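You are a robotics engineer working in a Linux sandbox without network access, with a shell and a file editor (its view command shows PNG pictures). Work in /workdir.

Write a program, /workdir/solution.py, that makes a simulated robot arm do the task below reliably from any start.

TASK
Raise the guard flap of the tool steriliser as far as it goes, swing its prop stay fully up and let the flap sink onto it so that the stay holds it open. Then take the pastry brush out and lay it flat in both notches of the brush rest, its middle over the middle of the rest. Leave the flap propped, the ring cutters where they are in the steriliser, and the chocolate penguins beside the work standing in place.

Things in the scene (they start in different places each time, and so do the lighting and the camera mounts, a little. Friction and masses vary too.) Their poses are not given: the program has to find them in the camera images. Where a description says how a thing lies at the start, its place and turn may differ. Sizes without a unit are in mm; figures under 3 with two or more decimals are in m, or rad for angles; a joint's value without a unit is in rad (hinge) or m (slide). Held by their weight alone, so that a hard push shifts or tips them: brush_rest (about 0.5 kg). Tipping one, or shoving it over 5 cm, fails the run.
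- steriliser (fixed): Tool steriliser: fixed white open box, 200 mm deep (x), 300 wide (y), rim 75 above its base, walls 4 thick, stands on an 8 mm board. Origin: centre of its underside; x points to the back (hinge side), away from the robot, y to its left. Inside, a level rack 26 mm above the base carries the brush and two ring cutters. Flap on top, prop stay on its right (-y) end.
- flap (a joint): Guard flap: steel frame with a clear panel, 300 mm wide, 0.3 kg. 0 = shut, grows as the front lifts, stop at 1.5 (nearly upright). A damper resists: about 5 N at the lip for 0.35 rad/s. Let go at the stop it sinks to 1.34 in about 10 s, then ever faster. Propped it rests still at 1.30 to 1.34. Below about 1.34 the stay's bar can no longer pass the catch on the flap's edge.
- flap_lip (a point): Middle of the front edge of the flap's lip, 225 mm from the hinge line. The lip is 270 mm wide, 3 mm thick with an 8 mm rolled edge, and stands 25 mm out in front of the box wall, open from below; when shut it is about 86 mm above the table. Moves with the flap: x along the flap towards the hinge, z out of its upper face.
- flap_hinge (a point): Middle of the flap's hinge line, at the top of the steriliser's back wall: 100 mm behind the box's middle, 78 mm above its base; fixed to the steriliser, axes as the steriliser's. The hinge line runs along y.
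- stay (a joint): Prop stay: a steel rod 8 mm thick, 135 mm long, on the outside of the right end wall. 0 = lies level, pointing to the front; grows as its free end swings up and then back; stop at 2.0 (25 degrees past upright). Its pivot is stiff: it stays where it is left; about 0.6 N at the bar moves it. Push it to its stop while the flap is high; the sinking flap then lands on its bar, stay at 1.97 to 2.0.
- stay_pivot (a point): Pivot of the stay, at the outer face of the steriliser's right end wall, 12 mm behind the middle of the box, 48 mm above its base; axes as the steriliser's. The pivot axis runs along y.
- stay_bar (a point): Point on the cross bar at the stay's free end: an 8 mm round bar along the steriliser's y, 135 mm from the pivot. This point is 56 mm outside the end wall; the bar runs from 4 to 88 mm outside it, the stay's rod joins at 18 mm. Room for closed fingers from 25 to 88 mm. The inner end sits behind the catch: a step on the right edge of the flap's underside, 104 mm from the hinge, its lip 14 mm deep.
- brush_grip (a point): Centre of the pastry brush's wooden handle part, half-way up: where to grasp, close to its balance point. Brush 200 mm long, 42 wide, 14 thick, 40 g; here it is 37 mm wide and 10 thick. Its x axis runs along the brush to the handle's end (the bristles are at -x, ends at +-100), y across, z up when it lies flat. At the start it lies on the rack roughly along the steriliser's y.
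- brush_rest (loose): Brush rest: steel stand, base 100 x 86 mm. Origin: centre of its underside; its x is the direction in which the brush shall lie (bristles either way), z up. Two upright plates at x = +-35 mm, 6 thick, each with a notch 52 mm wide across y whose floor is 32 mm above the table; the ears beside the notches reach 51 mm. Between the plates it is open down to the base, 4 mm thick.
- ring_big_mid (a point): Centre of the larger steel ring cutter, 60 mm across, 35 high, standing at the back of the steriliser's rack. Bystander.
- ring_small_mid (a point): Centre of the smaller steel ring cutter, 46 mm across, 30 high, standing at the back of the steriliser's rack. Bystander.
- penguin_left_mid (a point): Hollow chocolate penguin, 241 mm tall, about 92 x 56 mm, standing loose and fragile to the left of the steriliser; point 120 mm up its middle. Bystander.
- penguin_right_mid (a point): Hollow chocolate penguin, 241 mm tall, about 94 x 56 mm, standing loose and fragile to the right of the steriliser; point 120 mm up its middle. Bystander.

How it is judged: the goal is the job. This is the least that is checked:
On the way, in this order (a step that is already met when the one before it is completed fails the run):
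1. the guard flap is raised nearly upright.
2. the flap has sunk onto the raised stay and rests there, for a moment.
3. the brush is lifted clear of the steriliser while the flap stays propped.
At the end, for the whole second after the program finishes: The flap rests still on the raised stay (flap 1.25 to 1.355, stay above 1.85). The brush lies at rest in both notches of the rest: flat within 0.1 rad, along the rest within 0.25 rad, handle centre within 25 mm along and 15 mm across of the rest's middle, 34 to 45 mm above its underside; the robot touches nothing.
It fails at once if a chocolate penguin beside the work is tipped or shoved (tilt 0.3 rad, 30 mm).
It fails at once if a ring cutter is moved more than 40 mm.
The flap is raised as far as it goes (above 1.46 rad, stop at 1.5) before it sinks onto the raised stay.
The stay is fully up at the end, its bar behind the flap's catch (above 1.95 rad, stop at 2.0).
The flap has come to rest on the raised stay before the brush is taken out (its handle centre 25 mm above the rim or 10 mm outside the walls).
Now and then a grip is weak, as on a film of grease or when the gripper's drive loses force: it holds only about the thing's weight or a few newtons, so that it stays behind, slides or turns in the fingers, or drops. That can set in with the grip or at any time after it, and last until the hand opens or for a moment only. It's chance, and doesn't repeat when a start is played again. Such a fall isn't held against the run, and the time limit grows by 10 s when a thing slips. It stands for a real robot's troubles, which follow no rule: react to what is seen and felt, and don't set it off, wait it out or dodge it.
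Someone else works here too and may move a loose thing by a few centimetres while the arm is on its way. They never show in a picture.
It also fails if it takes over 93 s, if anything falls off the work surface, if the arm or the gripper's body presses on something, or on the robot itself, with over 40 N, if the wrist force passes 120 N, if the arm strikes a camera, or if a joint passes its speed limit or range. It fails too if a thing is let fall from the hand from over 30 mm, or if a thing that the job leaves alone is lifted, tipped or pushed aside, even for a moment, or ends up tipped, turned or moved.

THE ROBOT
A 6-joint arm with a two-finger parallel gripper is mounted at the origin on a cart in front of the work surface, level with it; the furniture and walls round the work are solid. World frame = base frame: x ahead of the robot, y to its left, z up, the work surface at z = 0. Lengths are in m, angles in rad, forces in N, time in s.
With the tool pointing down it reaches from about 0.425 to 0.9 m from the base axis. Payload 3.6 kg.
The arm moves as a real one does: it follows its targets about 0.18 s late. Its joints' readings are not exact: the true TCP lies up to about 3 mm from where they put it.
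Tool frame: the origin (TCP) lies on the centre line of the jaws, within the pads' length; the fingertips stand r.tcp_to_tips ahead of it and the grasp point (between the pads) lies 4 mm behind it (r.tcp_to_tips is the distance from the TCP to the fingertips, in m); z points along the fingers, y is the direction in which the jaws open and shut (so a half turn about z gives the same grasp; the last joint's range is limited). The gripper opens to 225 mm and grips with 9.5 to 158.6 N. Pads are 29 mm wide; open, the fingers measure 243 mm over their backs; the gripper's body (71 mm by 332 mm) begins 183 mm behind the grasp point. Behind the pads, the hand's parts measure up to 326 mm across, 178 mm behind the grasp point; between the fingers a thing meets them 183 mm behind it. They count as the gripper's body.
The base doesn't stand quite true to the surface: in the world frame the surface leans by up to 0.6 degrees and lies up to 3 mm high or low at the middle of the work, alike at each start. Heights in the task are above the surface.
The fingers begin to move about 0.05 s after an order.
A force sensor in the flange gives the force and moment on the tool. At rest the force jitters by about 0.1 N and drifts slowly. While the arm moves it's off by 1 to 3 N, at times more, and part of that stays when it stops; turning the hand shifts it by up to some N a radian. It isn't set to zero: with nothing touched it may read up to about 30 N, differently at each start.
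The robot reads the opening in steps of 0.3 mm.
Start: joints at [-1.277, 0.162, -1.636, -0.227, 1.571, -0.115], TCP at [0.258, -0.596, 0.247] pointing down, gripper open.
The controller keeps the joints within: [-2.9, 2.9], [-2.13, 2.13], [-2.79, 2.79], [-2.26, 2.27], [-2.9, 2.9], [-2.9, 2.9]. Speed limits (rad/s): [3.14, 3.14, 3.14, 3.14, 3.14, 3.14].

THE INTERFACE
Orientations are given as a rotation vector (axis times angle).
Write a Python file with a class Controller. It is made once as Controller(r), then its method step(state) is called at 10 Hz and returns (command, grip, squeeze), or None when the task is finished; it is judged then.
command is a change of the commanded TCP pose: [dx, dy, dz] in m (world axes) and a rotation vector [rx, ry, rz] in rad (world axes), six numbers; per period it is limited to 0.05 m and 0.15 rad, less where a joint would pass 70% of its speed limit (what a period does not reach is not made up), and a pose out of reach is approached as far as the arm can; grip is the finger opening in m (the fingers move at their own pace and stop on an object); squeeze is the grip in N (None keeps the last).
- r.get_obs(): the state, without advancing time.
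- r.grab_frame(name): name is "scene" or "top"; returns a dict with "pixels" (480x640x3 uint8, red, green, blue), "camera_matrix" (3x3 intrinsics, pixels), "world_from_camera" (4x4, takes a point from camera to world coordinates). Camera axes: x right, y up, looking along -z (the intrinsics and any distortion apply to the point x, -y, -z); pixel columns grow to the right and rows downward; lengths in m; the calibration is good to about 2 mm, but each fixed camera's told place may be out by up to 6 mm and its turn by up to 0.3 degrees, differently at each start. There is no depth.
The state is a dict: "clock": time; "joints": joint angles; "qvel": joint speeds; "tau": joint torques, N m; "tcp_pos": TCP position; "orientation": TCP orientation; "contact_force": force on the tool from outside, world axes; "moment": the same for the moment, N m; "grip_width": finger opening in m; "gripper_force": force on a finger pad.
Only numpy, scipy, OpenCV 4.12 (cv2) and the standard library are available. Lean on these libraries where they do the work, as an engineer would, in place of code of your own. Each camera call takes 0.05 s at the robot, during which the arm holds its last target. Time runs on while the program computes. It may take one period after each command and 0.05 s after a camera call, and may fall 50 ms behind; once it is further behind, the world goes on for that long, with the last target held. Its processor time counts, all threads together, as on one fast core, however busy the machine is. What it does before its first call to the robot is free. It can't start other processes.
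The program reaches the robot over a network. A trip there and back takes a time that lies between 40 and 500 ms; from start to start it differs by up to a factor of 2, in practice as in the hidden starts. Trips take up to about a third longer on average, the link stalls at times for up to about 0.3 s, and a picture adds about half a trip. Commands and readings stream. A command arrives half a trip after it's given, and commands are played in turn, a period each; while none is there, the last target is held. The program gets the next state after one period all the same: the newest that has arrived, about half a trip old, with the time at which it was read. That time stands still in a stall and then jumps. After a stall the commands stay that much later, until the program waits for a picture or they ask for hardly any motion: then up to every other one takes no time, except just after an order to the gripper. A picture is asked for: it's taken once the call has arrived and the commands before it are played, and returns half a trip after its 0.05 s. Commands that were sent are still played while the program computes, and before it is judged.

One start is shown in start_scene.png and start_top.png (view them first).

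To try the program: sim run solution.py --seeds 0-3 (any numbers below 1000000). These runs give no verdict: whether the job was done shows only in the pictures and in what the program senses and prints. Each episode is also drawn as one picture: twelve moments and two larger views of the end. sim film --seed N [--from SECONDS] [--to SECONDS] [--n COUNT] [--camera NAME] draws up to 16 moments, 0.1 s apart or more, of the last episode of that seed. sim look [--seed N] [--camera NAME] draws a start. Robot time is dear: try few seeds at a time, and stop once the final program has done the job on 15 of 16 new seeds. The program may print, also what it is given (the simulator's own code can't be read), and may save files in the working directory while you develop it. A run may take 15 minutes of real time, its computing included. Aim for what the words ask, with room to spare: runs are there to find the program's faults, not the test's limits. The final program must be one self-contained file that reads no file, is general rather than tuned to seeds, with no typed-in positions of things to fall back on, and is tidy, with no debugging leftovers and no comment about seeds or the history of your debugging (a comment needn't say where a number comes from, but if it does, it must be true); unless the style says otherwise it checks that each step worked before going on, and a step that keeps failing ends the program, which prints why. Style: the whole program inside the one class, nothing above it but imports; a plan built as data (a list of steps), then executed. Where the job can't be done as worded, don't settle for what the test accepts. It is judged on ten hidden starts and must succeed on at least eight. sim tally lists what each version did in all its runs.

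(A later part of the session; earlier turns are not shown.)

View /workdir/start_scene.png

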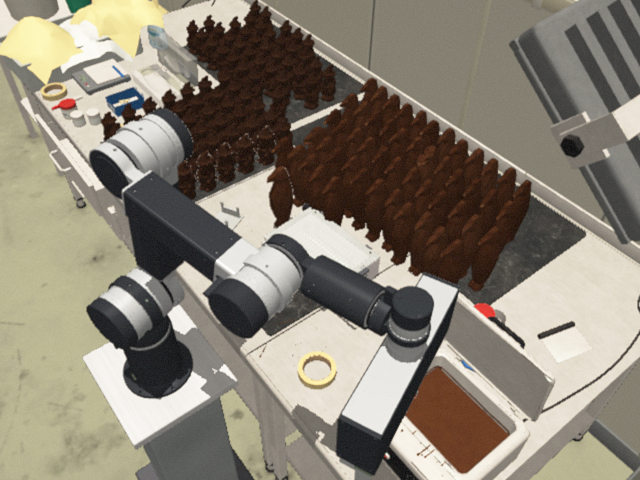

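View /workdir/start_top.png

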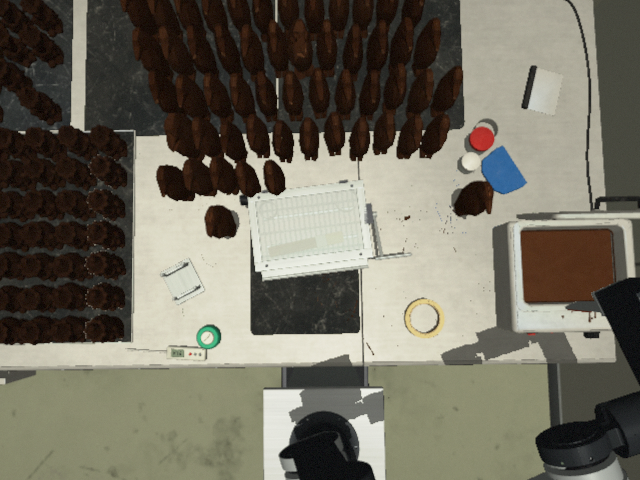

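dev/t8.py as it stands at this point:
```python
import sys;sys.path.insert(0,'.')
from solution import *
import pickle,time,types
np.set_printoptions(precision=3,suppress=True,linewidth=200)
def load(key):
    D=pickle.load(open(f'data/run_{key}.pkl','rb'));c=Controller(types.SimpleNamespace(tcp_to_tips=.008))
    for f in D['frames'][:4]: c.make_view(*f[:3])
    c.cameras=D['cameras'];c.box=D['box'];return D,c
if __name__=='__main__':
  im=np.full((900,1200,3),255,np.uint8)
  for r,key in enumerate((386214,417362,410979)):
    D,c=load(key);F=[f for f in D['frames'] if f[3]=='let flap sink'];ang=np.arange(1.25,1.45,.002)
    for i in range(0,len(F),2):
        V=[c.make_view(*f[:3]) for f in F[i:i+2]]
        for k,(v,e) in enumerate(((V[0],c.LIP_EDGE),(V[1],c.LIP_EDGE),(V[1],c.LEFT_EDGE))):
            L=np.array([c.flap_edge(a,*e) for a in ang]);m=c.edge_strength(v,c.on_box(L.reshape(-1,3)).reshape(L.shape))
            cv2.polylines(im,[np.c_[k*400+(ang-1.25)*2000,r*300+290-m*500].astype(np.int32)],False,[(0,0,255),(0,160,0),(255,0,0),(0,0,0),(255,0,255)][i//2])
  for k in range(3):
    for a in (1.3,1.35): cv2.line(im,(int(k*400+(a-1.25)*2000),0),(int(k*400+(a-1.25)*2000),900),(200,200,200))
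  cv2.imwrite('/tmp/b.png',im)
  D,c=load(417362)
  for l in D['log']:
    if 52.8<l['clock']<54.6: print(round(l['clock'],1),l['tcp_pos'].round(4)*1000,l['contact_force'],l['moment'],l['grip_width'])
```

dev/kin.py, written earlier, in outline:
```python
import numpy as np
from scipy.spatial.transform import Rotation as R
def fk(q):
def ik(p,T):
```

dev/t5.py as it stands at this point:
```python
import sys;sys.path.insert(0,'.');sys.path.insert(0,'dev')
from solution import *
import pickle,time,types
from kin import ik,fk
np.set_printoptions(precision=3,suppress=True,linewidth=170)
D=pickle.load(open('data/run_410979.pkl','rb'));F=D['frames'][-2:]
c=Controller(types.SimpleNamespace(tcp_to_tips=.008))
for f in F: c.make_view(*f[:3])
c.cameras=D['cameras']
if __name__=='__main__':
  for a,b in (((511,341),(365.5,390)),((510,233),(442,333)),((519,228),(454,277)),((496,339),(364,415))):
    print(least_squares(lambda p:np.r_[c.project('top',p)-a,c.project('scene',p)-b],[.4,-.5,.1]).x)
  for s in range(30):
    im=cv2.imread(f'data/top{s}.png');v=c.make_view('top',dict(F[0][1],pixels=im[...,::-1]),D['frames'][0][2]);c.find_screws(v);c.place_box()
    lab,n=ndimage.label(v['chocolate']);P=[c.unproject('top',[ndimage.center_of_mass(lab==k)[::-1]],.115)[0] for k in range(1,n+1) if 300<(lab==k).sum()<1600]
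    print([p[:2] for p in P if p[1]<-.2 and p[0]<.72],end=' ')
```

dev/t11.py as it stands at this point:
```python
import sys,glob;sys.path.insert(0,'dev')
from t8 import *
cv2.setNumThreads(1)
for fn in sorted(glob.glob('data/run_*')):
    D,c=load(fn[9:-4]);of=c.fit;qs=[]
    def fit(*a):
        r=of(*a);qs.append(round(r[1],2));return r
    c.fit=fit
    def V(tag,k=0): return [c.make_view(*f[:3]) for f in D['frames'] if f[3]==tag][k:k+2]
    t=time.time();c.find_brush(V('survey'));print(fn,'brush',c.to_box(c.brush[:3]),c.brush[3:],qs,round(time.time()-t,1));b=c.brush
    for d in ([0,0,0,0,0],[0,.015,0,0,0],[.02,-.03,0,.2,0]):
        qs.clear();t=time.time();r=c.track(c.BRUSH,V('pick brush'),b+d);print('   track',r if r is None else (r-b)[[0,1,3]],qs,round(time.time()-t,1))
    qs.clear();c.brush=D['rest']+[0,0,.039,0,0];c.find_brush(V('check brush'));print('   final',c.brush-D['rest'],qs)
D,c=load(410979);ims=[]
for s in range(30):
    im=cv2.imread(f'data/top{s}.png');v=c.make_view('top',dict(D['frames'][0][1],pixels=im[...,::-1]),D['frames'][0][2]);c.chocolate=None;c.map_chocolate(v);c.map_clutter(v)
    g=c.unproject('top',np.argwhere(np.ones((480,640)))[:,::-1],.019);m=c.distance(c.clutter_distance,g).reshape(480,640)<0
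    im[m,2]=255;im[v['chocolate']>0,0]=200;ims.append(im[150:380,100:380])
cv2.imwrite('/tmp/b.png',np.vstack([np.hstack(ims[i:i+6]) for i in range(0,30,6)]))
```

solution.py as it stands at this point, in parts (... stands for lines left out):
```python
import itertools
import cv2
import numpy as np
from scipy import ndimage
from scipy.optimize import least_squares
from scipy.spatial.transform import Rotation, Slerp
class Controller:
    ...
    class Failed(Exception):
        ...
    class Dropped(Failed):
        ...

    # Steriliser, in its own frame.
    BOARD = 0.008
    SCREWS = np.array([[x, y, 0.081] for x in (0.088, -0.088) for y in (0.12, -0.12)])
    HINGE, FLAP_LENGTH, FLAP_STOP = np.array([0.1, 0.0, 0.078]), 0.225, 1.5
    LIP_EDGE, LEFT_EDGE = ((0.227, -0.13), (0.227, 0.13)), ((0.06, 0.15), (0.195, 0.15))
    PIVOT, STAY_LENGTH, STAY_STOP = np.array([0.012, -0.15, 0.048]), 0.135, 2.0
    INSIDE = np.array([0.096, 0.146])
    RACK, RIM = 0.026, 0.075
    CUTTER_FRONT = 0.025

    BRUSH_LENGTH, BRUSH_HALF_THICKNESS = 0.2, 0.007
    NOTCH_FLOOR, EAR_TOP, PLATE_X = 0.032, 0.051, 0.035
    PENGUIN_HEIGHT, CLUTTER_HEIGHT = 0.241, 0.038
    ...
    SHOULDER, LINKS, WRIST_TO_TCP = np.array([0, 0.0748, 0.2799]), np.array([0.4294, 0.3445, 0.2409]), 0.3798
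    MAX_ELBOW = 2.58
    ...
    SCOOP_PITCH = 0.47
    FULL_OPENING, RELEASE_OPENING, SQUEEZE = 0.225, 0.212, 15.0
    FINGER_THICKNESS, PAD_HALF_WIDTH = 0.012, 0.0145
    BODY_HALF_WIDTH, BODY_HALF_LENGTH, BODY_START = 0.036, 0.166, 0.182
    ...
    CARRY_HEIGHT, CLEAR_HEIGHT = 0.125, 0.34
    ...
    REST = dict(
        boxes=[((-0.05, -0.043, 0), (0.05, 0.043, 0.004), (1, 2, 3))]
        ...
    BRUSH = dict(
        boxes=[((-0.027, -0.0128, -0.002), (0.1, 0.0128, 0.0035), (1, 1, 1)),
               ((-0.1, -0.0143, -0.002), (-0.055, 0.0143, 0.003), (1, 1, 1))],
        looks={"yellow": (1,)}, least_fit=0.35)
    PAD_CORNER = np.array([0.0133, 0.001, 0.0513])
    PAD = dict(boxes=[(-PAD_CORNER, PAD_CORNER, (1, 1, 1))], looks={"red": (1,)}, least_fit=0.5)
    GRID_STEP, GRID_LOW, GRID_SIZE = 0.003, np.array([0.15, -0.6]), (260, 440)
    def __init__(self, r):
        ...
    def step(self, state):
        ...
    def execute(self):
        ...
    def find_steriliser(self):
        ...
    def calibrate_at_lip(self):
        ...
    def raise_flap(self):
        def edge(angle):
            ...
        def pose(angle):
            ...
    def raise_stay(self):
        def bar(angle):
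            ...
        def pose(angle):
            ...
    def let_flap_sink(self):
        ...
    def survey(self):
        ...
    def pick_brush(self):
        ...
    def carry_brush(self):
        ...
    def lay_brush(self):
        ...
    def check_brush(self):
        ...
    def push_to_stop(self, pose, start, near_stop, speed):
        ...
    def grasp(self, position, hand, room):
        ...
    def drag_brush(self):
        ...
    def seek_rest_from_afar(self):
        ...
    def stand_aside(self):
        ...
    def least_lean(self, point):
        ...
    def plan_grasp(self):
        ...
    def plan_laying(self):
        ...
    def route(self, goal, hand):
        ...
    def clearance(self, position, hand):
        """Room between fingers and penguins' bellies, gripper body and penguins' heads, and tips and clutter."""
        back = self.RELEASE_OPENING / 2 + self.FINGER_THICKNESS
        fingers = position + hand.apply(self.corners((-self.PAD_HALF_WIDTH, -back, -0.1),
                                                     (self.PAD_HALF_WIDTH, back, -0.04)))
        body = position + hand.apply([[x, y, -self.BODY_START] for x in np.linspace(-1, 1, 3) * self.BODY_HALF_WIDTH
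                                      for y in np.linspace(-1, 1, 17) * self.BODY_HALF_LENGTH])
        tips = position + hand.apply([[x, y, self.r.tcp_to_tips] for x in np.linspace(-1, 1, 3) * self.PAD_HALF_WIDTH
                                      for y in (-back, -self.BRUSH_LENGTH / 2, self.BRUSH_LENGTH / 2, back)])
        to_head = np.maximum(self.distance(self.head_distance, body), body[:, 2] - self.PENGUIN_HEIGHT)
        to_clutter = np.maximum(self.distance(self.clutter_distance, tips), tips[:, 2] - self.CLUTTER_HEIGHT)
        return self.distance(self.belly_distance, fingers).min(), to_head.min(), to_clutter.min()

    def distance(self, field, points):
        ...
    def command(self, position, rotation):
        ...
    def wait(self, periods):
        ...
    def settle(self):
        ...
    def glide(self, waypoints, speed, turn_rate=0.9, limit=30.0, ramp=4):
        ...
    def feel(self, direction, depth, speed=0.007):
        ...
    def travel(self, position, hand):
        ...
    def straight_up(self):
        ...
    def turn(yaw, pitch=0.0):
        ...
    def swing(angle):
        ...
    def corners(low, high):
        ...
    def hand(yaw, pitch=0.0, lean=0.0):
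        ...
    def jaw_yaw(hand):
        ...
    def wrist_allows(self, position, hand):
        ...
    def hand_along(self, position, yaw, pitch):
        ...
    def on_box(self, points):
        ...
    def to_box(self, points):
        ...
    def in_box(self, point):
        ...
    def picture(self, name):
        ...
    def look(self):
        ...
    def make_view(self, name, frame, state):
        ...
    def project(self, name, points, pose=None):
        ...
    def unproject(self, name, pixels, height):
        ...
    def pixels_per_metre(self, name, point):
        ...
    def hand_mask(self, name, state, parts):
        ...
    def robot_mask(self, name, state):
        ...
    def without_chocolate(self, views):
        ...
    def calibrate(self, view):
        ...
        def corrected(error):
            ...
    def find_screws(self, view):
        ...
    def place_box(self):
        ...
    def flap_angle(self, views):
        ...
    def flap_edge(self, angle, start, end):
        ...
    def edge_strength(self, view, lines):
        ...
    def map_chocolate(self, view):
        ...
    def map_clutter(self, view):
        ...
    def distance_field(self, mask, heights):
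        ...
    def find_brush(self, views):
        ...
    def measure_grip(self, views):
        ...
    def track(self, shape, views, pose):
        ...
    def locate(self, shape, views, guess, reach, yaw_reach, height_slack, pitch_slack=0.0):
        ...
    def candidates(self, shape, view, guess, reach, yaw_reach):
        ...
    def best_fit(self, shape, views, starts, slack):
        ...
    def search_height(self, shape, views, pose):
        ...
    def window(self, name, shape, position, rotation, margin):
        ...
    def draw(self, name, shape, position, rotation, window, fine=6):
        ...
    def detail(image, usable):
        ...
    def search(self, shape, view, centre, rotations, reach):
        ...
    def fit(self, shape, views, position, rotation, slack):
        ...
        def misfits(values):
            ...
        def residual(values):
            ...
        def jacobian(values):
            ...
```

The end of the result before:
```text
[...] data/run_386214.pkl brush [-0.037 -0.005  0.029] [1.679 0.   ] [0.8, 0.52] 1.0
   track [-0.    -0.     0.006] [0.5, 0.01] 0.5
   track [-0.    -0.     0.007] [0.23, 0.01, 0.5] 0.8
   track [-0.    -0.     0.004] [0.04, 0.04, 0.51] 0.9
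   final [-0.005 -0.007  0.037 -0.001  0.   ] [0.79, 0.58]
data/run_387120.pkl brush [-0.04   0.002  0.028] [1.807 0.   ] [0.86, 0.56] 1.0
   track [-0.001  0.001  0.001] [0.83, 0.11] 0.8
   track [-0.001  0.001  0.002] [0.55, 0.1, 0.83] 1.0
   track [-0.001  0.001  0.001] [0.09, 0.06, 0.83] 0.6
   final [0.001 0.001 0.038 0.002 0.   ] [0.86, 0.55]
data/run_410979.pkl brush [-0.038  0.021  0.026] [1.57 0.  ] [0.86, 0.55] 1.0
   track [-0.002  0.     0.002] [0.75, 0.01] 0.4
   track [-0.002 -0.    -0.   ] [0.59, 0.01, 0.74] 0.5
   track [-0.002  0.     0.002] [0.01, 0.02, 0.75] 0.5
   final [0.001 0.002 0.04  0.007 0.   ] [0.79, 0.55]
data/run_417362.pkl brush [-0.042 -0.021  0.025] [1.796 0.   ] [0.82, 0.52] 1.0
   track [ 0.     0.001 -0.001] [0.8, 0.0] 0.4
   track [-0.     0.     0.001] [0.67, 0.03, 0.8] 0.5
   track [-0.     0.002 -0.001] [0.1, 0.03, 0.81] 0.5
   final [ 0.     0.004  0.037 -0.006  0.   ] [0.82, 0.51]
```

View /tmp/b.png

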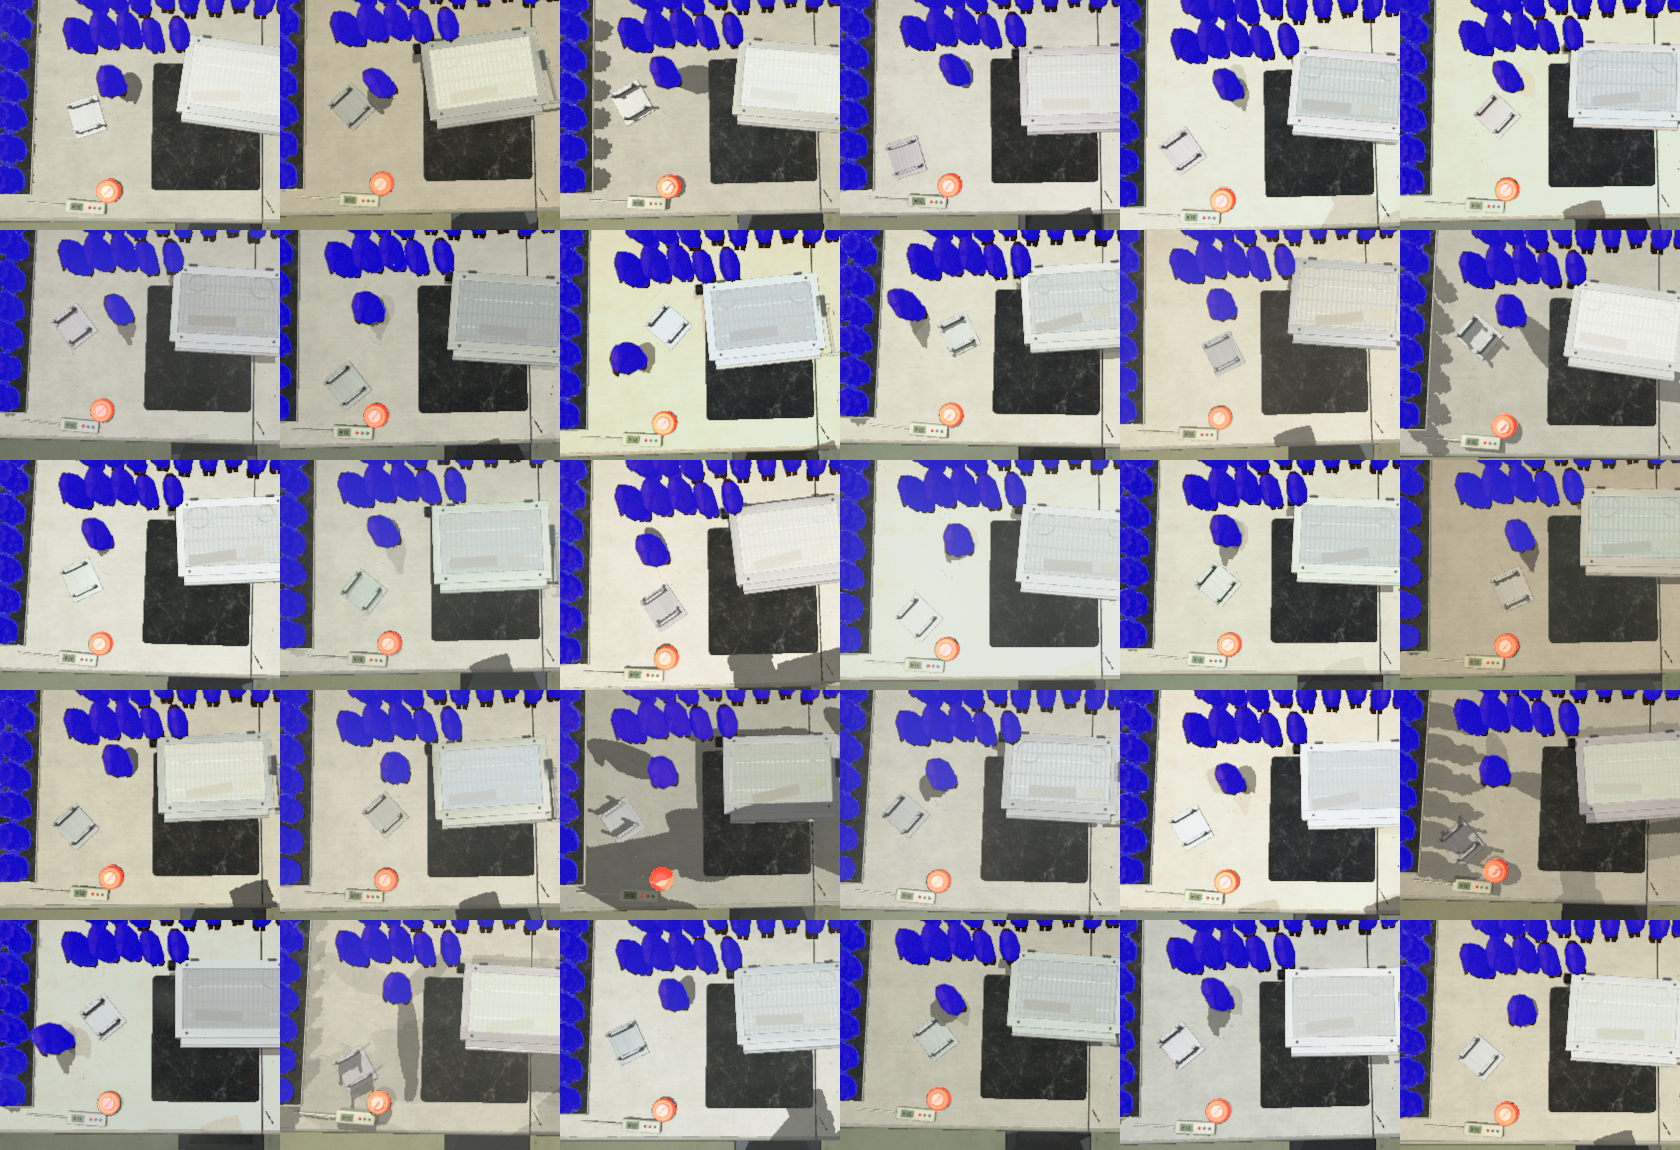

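```bash
cd /workdir; python3 - <<'E'
s=open('solution.py').read()
def rep(a,b):
    global s
    assert s.count(a)==1,(s.count(a),a)
    s=s.replace(a,b)
rep('''        return self.distance(self.belly_distance, fingers).min(), to_head.min(), to_clutter.min()
''','''        to_box = (np.abs(self.to_box(tips)[:, :2]) - self.INSIDE - self.WALL).max(1)
        return self.distance(self.belly_distance, fingers).min(), to_head.min(), min(to_clutter.min(), to_box.min())
''')
rep("INSIDE = np.array([0.096, 0.146])","INSIDE, WALL = np.array([0.096, 0.146]), 0.004")
rep('''and tips and clutter."""''','''and tips and low things."""''')
open('solution.py','w').write(s)
E
cat > dev/t12.py <<'E'
import sys;sys.path.insert(0,'dev')
from t8 import *
from kin import ik
D,c=load(410979);rng=np.random.default_rng(1);ims=[]
for s in range(30):
    im=cv2.imread(f'data/top{s}.png');v=c.make_view('top',dict(D['frames'][0][1],pixels=im[...,::-1]),D['frames'][0][2]);c.chocolate=None;c.in_hand=None;c.map_chocolate(v);c.map_clutter(v);c.find_screws(v);c.place_box()
    rest=c.locate(c.REST,c.without_chocolate([v]),np.r_[c.on_box([-.1,.37,-.008]),0,0],.2,np.pi/2,0);out=''
    for k in range(3):
        a=rng.uniform(0,6.3);c.rest=rest+(k>0)*.025*np.array([np.cos(a),np.sin(a),0,0,0])
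        h=c.hand(c.box[3]+1.65);c.in_hand=(np.array([0,0,.002]),h.inv()*c.turn(c.box[3]+1.65));c.position=c.on_box([-.15,0,.117]);c.rotation=h;c.state=dict(D['log'][0])
        p,h2,_=c.plan_laying();w=c.route(np.r_[p[:2],.125],c.hand(c.jaw_yaw(h2),0,-.25));Q=[];tr=[]
        for _ in c.glide(w+[(p,h2)],.18,.7): Q.append(ik(c.position,c.rotation.as_matrix()));tr.append(c.position+c.rotation.apply([[0,.11,0],[0,-.11,0]]))
        out+=' | p%+.2f s%+3.0f %s %s q3 %.2f q6 %.1f'%(h2.apply([0,-1,0])[2],1e3*c.turn(-rest[3]).apply(p-c.rest[:3])[0],(np.array(c.clearance(p,h2))*1e3).round().astype(int),'HIGH' if len(w)==3 else '',-np.min(Q,0)[2],np.abs(Q)[:,5].max())
        if k==0:
            for t in tr[::2]: cv2.polylines(im,[c.project('top',t).astype(np.int32)],False,(0,0,255))
    print(s,out);ims.append(im[150:380,100:380])
cv2.imwrite('/tmp/b.png',np.vstack([np.hstack(ims[i:i+6]) for i in range(0,30,6)]))
E
OMP_NUM_THREADS=1 python3 dev/t12.py
```

View /tmp/b.png

```text
0  | p+0.00 s +0 [47 17 59]  q3 2.41 q6 1.9 | p+0.18 s -0 [29 15 82]  q3 2.41 q6 1.9 | p+0.00 s +0 [42 31 79]  q3 2.41 q6 1.9
1  | p+0.18 s -0 [26 15 85]  q3 2.42 q6 1.4 | p+0.18 s-15 [11 12 67]  q3 2.37 q6 1.5 | p+0.18 s -8 [18 14 58]  q3 2.37 q6 1.5
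2  | p+0.18 s -0 [22 15 99]  q3 2.42 q6 1.7 | p+0.18 s -0 [16 12 87]  q3 2.41 q6 1.7 | p+0.10 s -0 [31 12 72]  q3 2.41 q6 1.7
3  | p+0.00 s +0 [16 11 22]  q3 2.50 q6 2.1 | p+0.10 s -0 [42 34  8]  q3 2.48 q6 2.0 | p+0.18 s -0 [29 16 19]  q3 2.50 q6 2.1
4  | p+0.18 s -0 [15 11 24]  q3 2.54 q6 1.8 | p+0.10 s -0 [35 14 13]  q3 2.50 q6 1.7 | p+0.18 s -0 [-11   8  36]  q3 2.54 q6 1.8
5  | p+0.00 s +0 [60 33 81]  q3 2.43 q6 1.3 | p+0.00 s +0 [47 16 93]  q3 2.42 q6 1.3 | p+0.00 s +0 [42 13 57]  q3 2.44 q6 1.4
6  | p+0.18 s -0 [24 17 98]  q3 2.44 q6 1.5 | p+0.18 s-15 [16  9 88]  q3 2.40 q6 1.5 | p+0.10 s -0 [43 23 94]  q3 2.40 q6 1.5
7  | p-0.10 s-15 [32  0 10]  q3 2.47 q6 1.7 | p-0.10 s-15 [33  1 10]  q3 2.48 q6 1.7 | p-0.10 s +0 [28 11  9]  q3 2.48 q6 1.7
8  | p+0.18 s-15 [14  9  9]  q3 2.43 q6 1.2 | p+0.18 s+15 [-2 14  5]  q3 2.43 q6 1.1 | p+0.18 s -0 [30 15 15]  q3 2.43 q6 1.2
9  | p+0.18 s -0 [25  8 86]  q3 2.38 q6 1.6 | p+0.18 s -0 [13  4 94]  q3 2.36 q6 1.6 | p+0.18 s-15 [ 19  12 101]  q3 2.37 q6 1.5
10  | p+0.00 s +0 [22 11 41]  q3 2.36 q6 1.7 | p+0.10 s -0 [32 16 52]  q3 2.36 q6 1.7 | p+0.00 s+15 [13  6 45]  q3 2.36 q6 1.7
11  | p+0.10 s -0 [ 20  11 120]  q3 2.47 q6 1.3 | p+0.10 s -0 [ 32  14 103]  q3 2.50 q6 1.3 | p+0.18 s -0 [ 29  19 129]  q3 2.49 q6 1.3
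12  | p+0.00 s +0 [57 37 29]  q3 2.41 q6 1.8 | p+0.10 s -0 [64 48  8]  q3 2.42 q6 1.8 | p+0.00 s +0 [51 29 10]  q3 2.42 q6 1.8
13  | p+0.18 s -0 [26 15 28]  q3 2.42 q6 1.3 | p+0.10 s -0 [38 16 17]  q3 2.48 q6 1.3 | p+0.00 s +0 [45 13 45]  q3 2.45 q6 1.3
14  | p+0.00 s +0 [22 21 16]  q3 2.41 q6 1.6 | p-0.10 s +0 [45 41  9]  q3 2.45 q6 1.7 | p+0.18 s-15 [ 9  9 40]  q3 2.64 q6 1.6
15  | p-0.10 s-15 [ 25 -13  10]  q3 2.52 q6 1.5 | p-0.10 s-15 [21  6 10]  q3 2.54 q6 1.6 | p-0.10 s-15 [46  5 10]  q3 2.51 q6 1.5
16  | p+0.00 s +0 [50 19 53]  q3 2.43 q6 1.3 | p+0.00 s +0 [70 38 74]  q3 2.41 q6 1.2 | p+0.00 s +0 [75 43 58]  q3 2.44 q6 1.3
17  | p+0.00 s +0 [43 36 24]  q3 2.42 q6 1.7 | p+0.00 s +0 [64 37 18]  q3 2.42 q6 1.7 | p+0.00 s +0 [17 12 48]  q3 2.36 q6 1.7
18  | p+0.18 s -8 [12 10 15]  q3 2.52 q6 1.5 | p+0.18 s-15 [10  9 32]  q3 2.50 q6 1.5 | p+0.18 s -0 [23 16 28]  q3 2.42 q6 1.5
19  | p+0.00 s +0 [78 43 55]  q3 2.46 q6 1.4 | p+0.00 s +0 [57 19 37]  q3 2.45 q6 1.3 | p+0.00 s +0 [88 56 47]  q3 2.48 q6 1.4
20  | p+0.18 s-15 [17 12 29]  q3 2.43 q6 1.7 | p+0.18 s-15 [14 12 50]  q3 2.43 q6 1.7 | p+0.18 s -0 [29 19 21]  q3 2.43 q6 1.7
21  | p+0.18 s-15 [15 11 52]  q3 2.42 q6 1.4 | p+0.18 s -8 [21 14 70]  q3 2.42 q6 1.4 | p+0.18 s-15 [-2  5 52]  q3 2.54 q6 1.5
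22  | p+0.18 s -0 [18 15 29]  q3 2.45 q6 1.8 | p+0.10 s +8 [31 11 12]  q3 2.45 q6 1.8 | p+0.00 s +0 [33 12 22]  q3 2.45 q6 1.7
23  | p-0.10 s-15 [ 15 -23  10]  q3 2.52 q6 1.7 | p+0.18 s +8 [-11   6   8]  q3 2.53 q6 1.7 | p-0.10 s-15 [ -3 -11  10]  q3 2.49 q6 1.7
24  | p+0.00 s +0 [ 29  15 105]  q3 2.40 q6 1.4 | p+0.00 s +0 [54 25 80]  q3 2.42 q6 1.4 | p+0.00 s +0 [45 17 88]  q3 2.42 q6 1.4
25  | p-0.10 s +0 [44 25  9]  q3 2.46 q6 1.8 | p-0.10 s +0 [66 44  9]  q3 2.47 q6 1.8 | p-0.10 s +0 [60 27  9]  q3 2.49 q6 1.8
26  | p+0.10 s -0 [25 17 59]  q3 2.42 q6 1.8 | p+0.00 s +0 [38 14 68]  q3 2.44 q6 1.8 | p+0.00 s +0 [42 25 37]  q3 2.45 q6 1.8
27  | p+0.00 s +0 [80 50 45]  q3 2.41 q6 1.5 | p+0.00 s +0 [61 28 65]  q3 2.40 q6 1.5 | p+0.00 s +0 [56 31 40]  q3 2.41 q6 1.5
28  | p+0.18 s-15 [18 12 41]  q3 2.44 q6 1.6 | p+0.18 s-15 [ 8  9 65]  q3 2.51 q6 1.6 | p+0.00 s +0 [25 11 57]  q3 2.44 q6 1.6
29  | p+0.18 s -0 [25 15 34]  q3 2.47 q6 1.4 | p+0.18 s-15 [13 12  7]  q3 2.57 q6 1.4 | p+0.18 s-15 [ 8 11 14]  q3 2.56 q6 1.4
```

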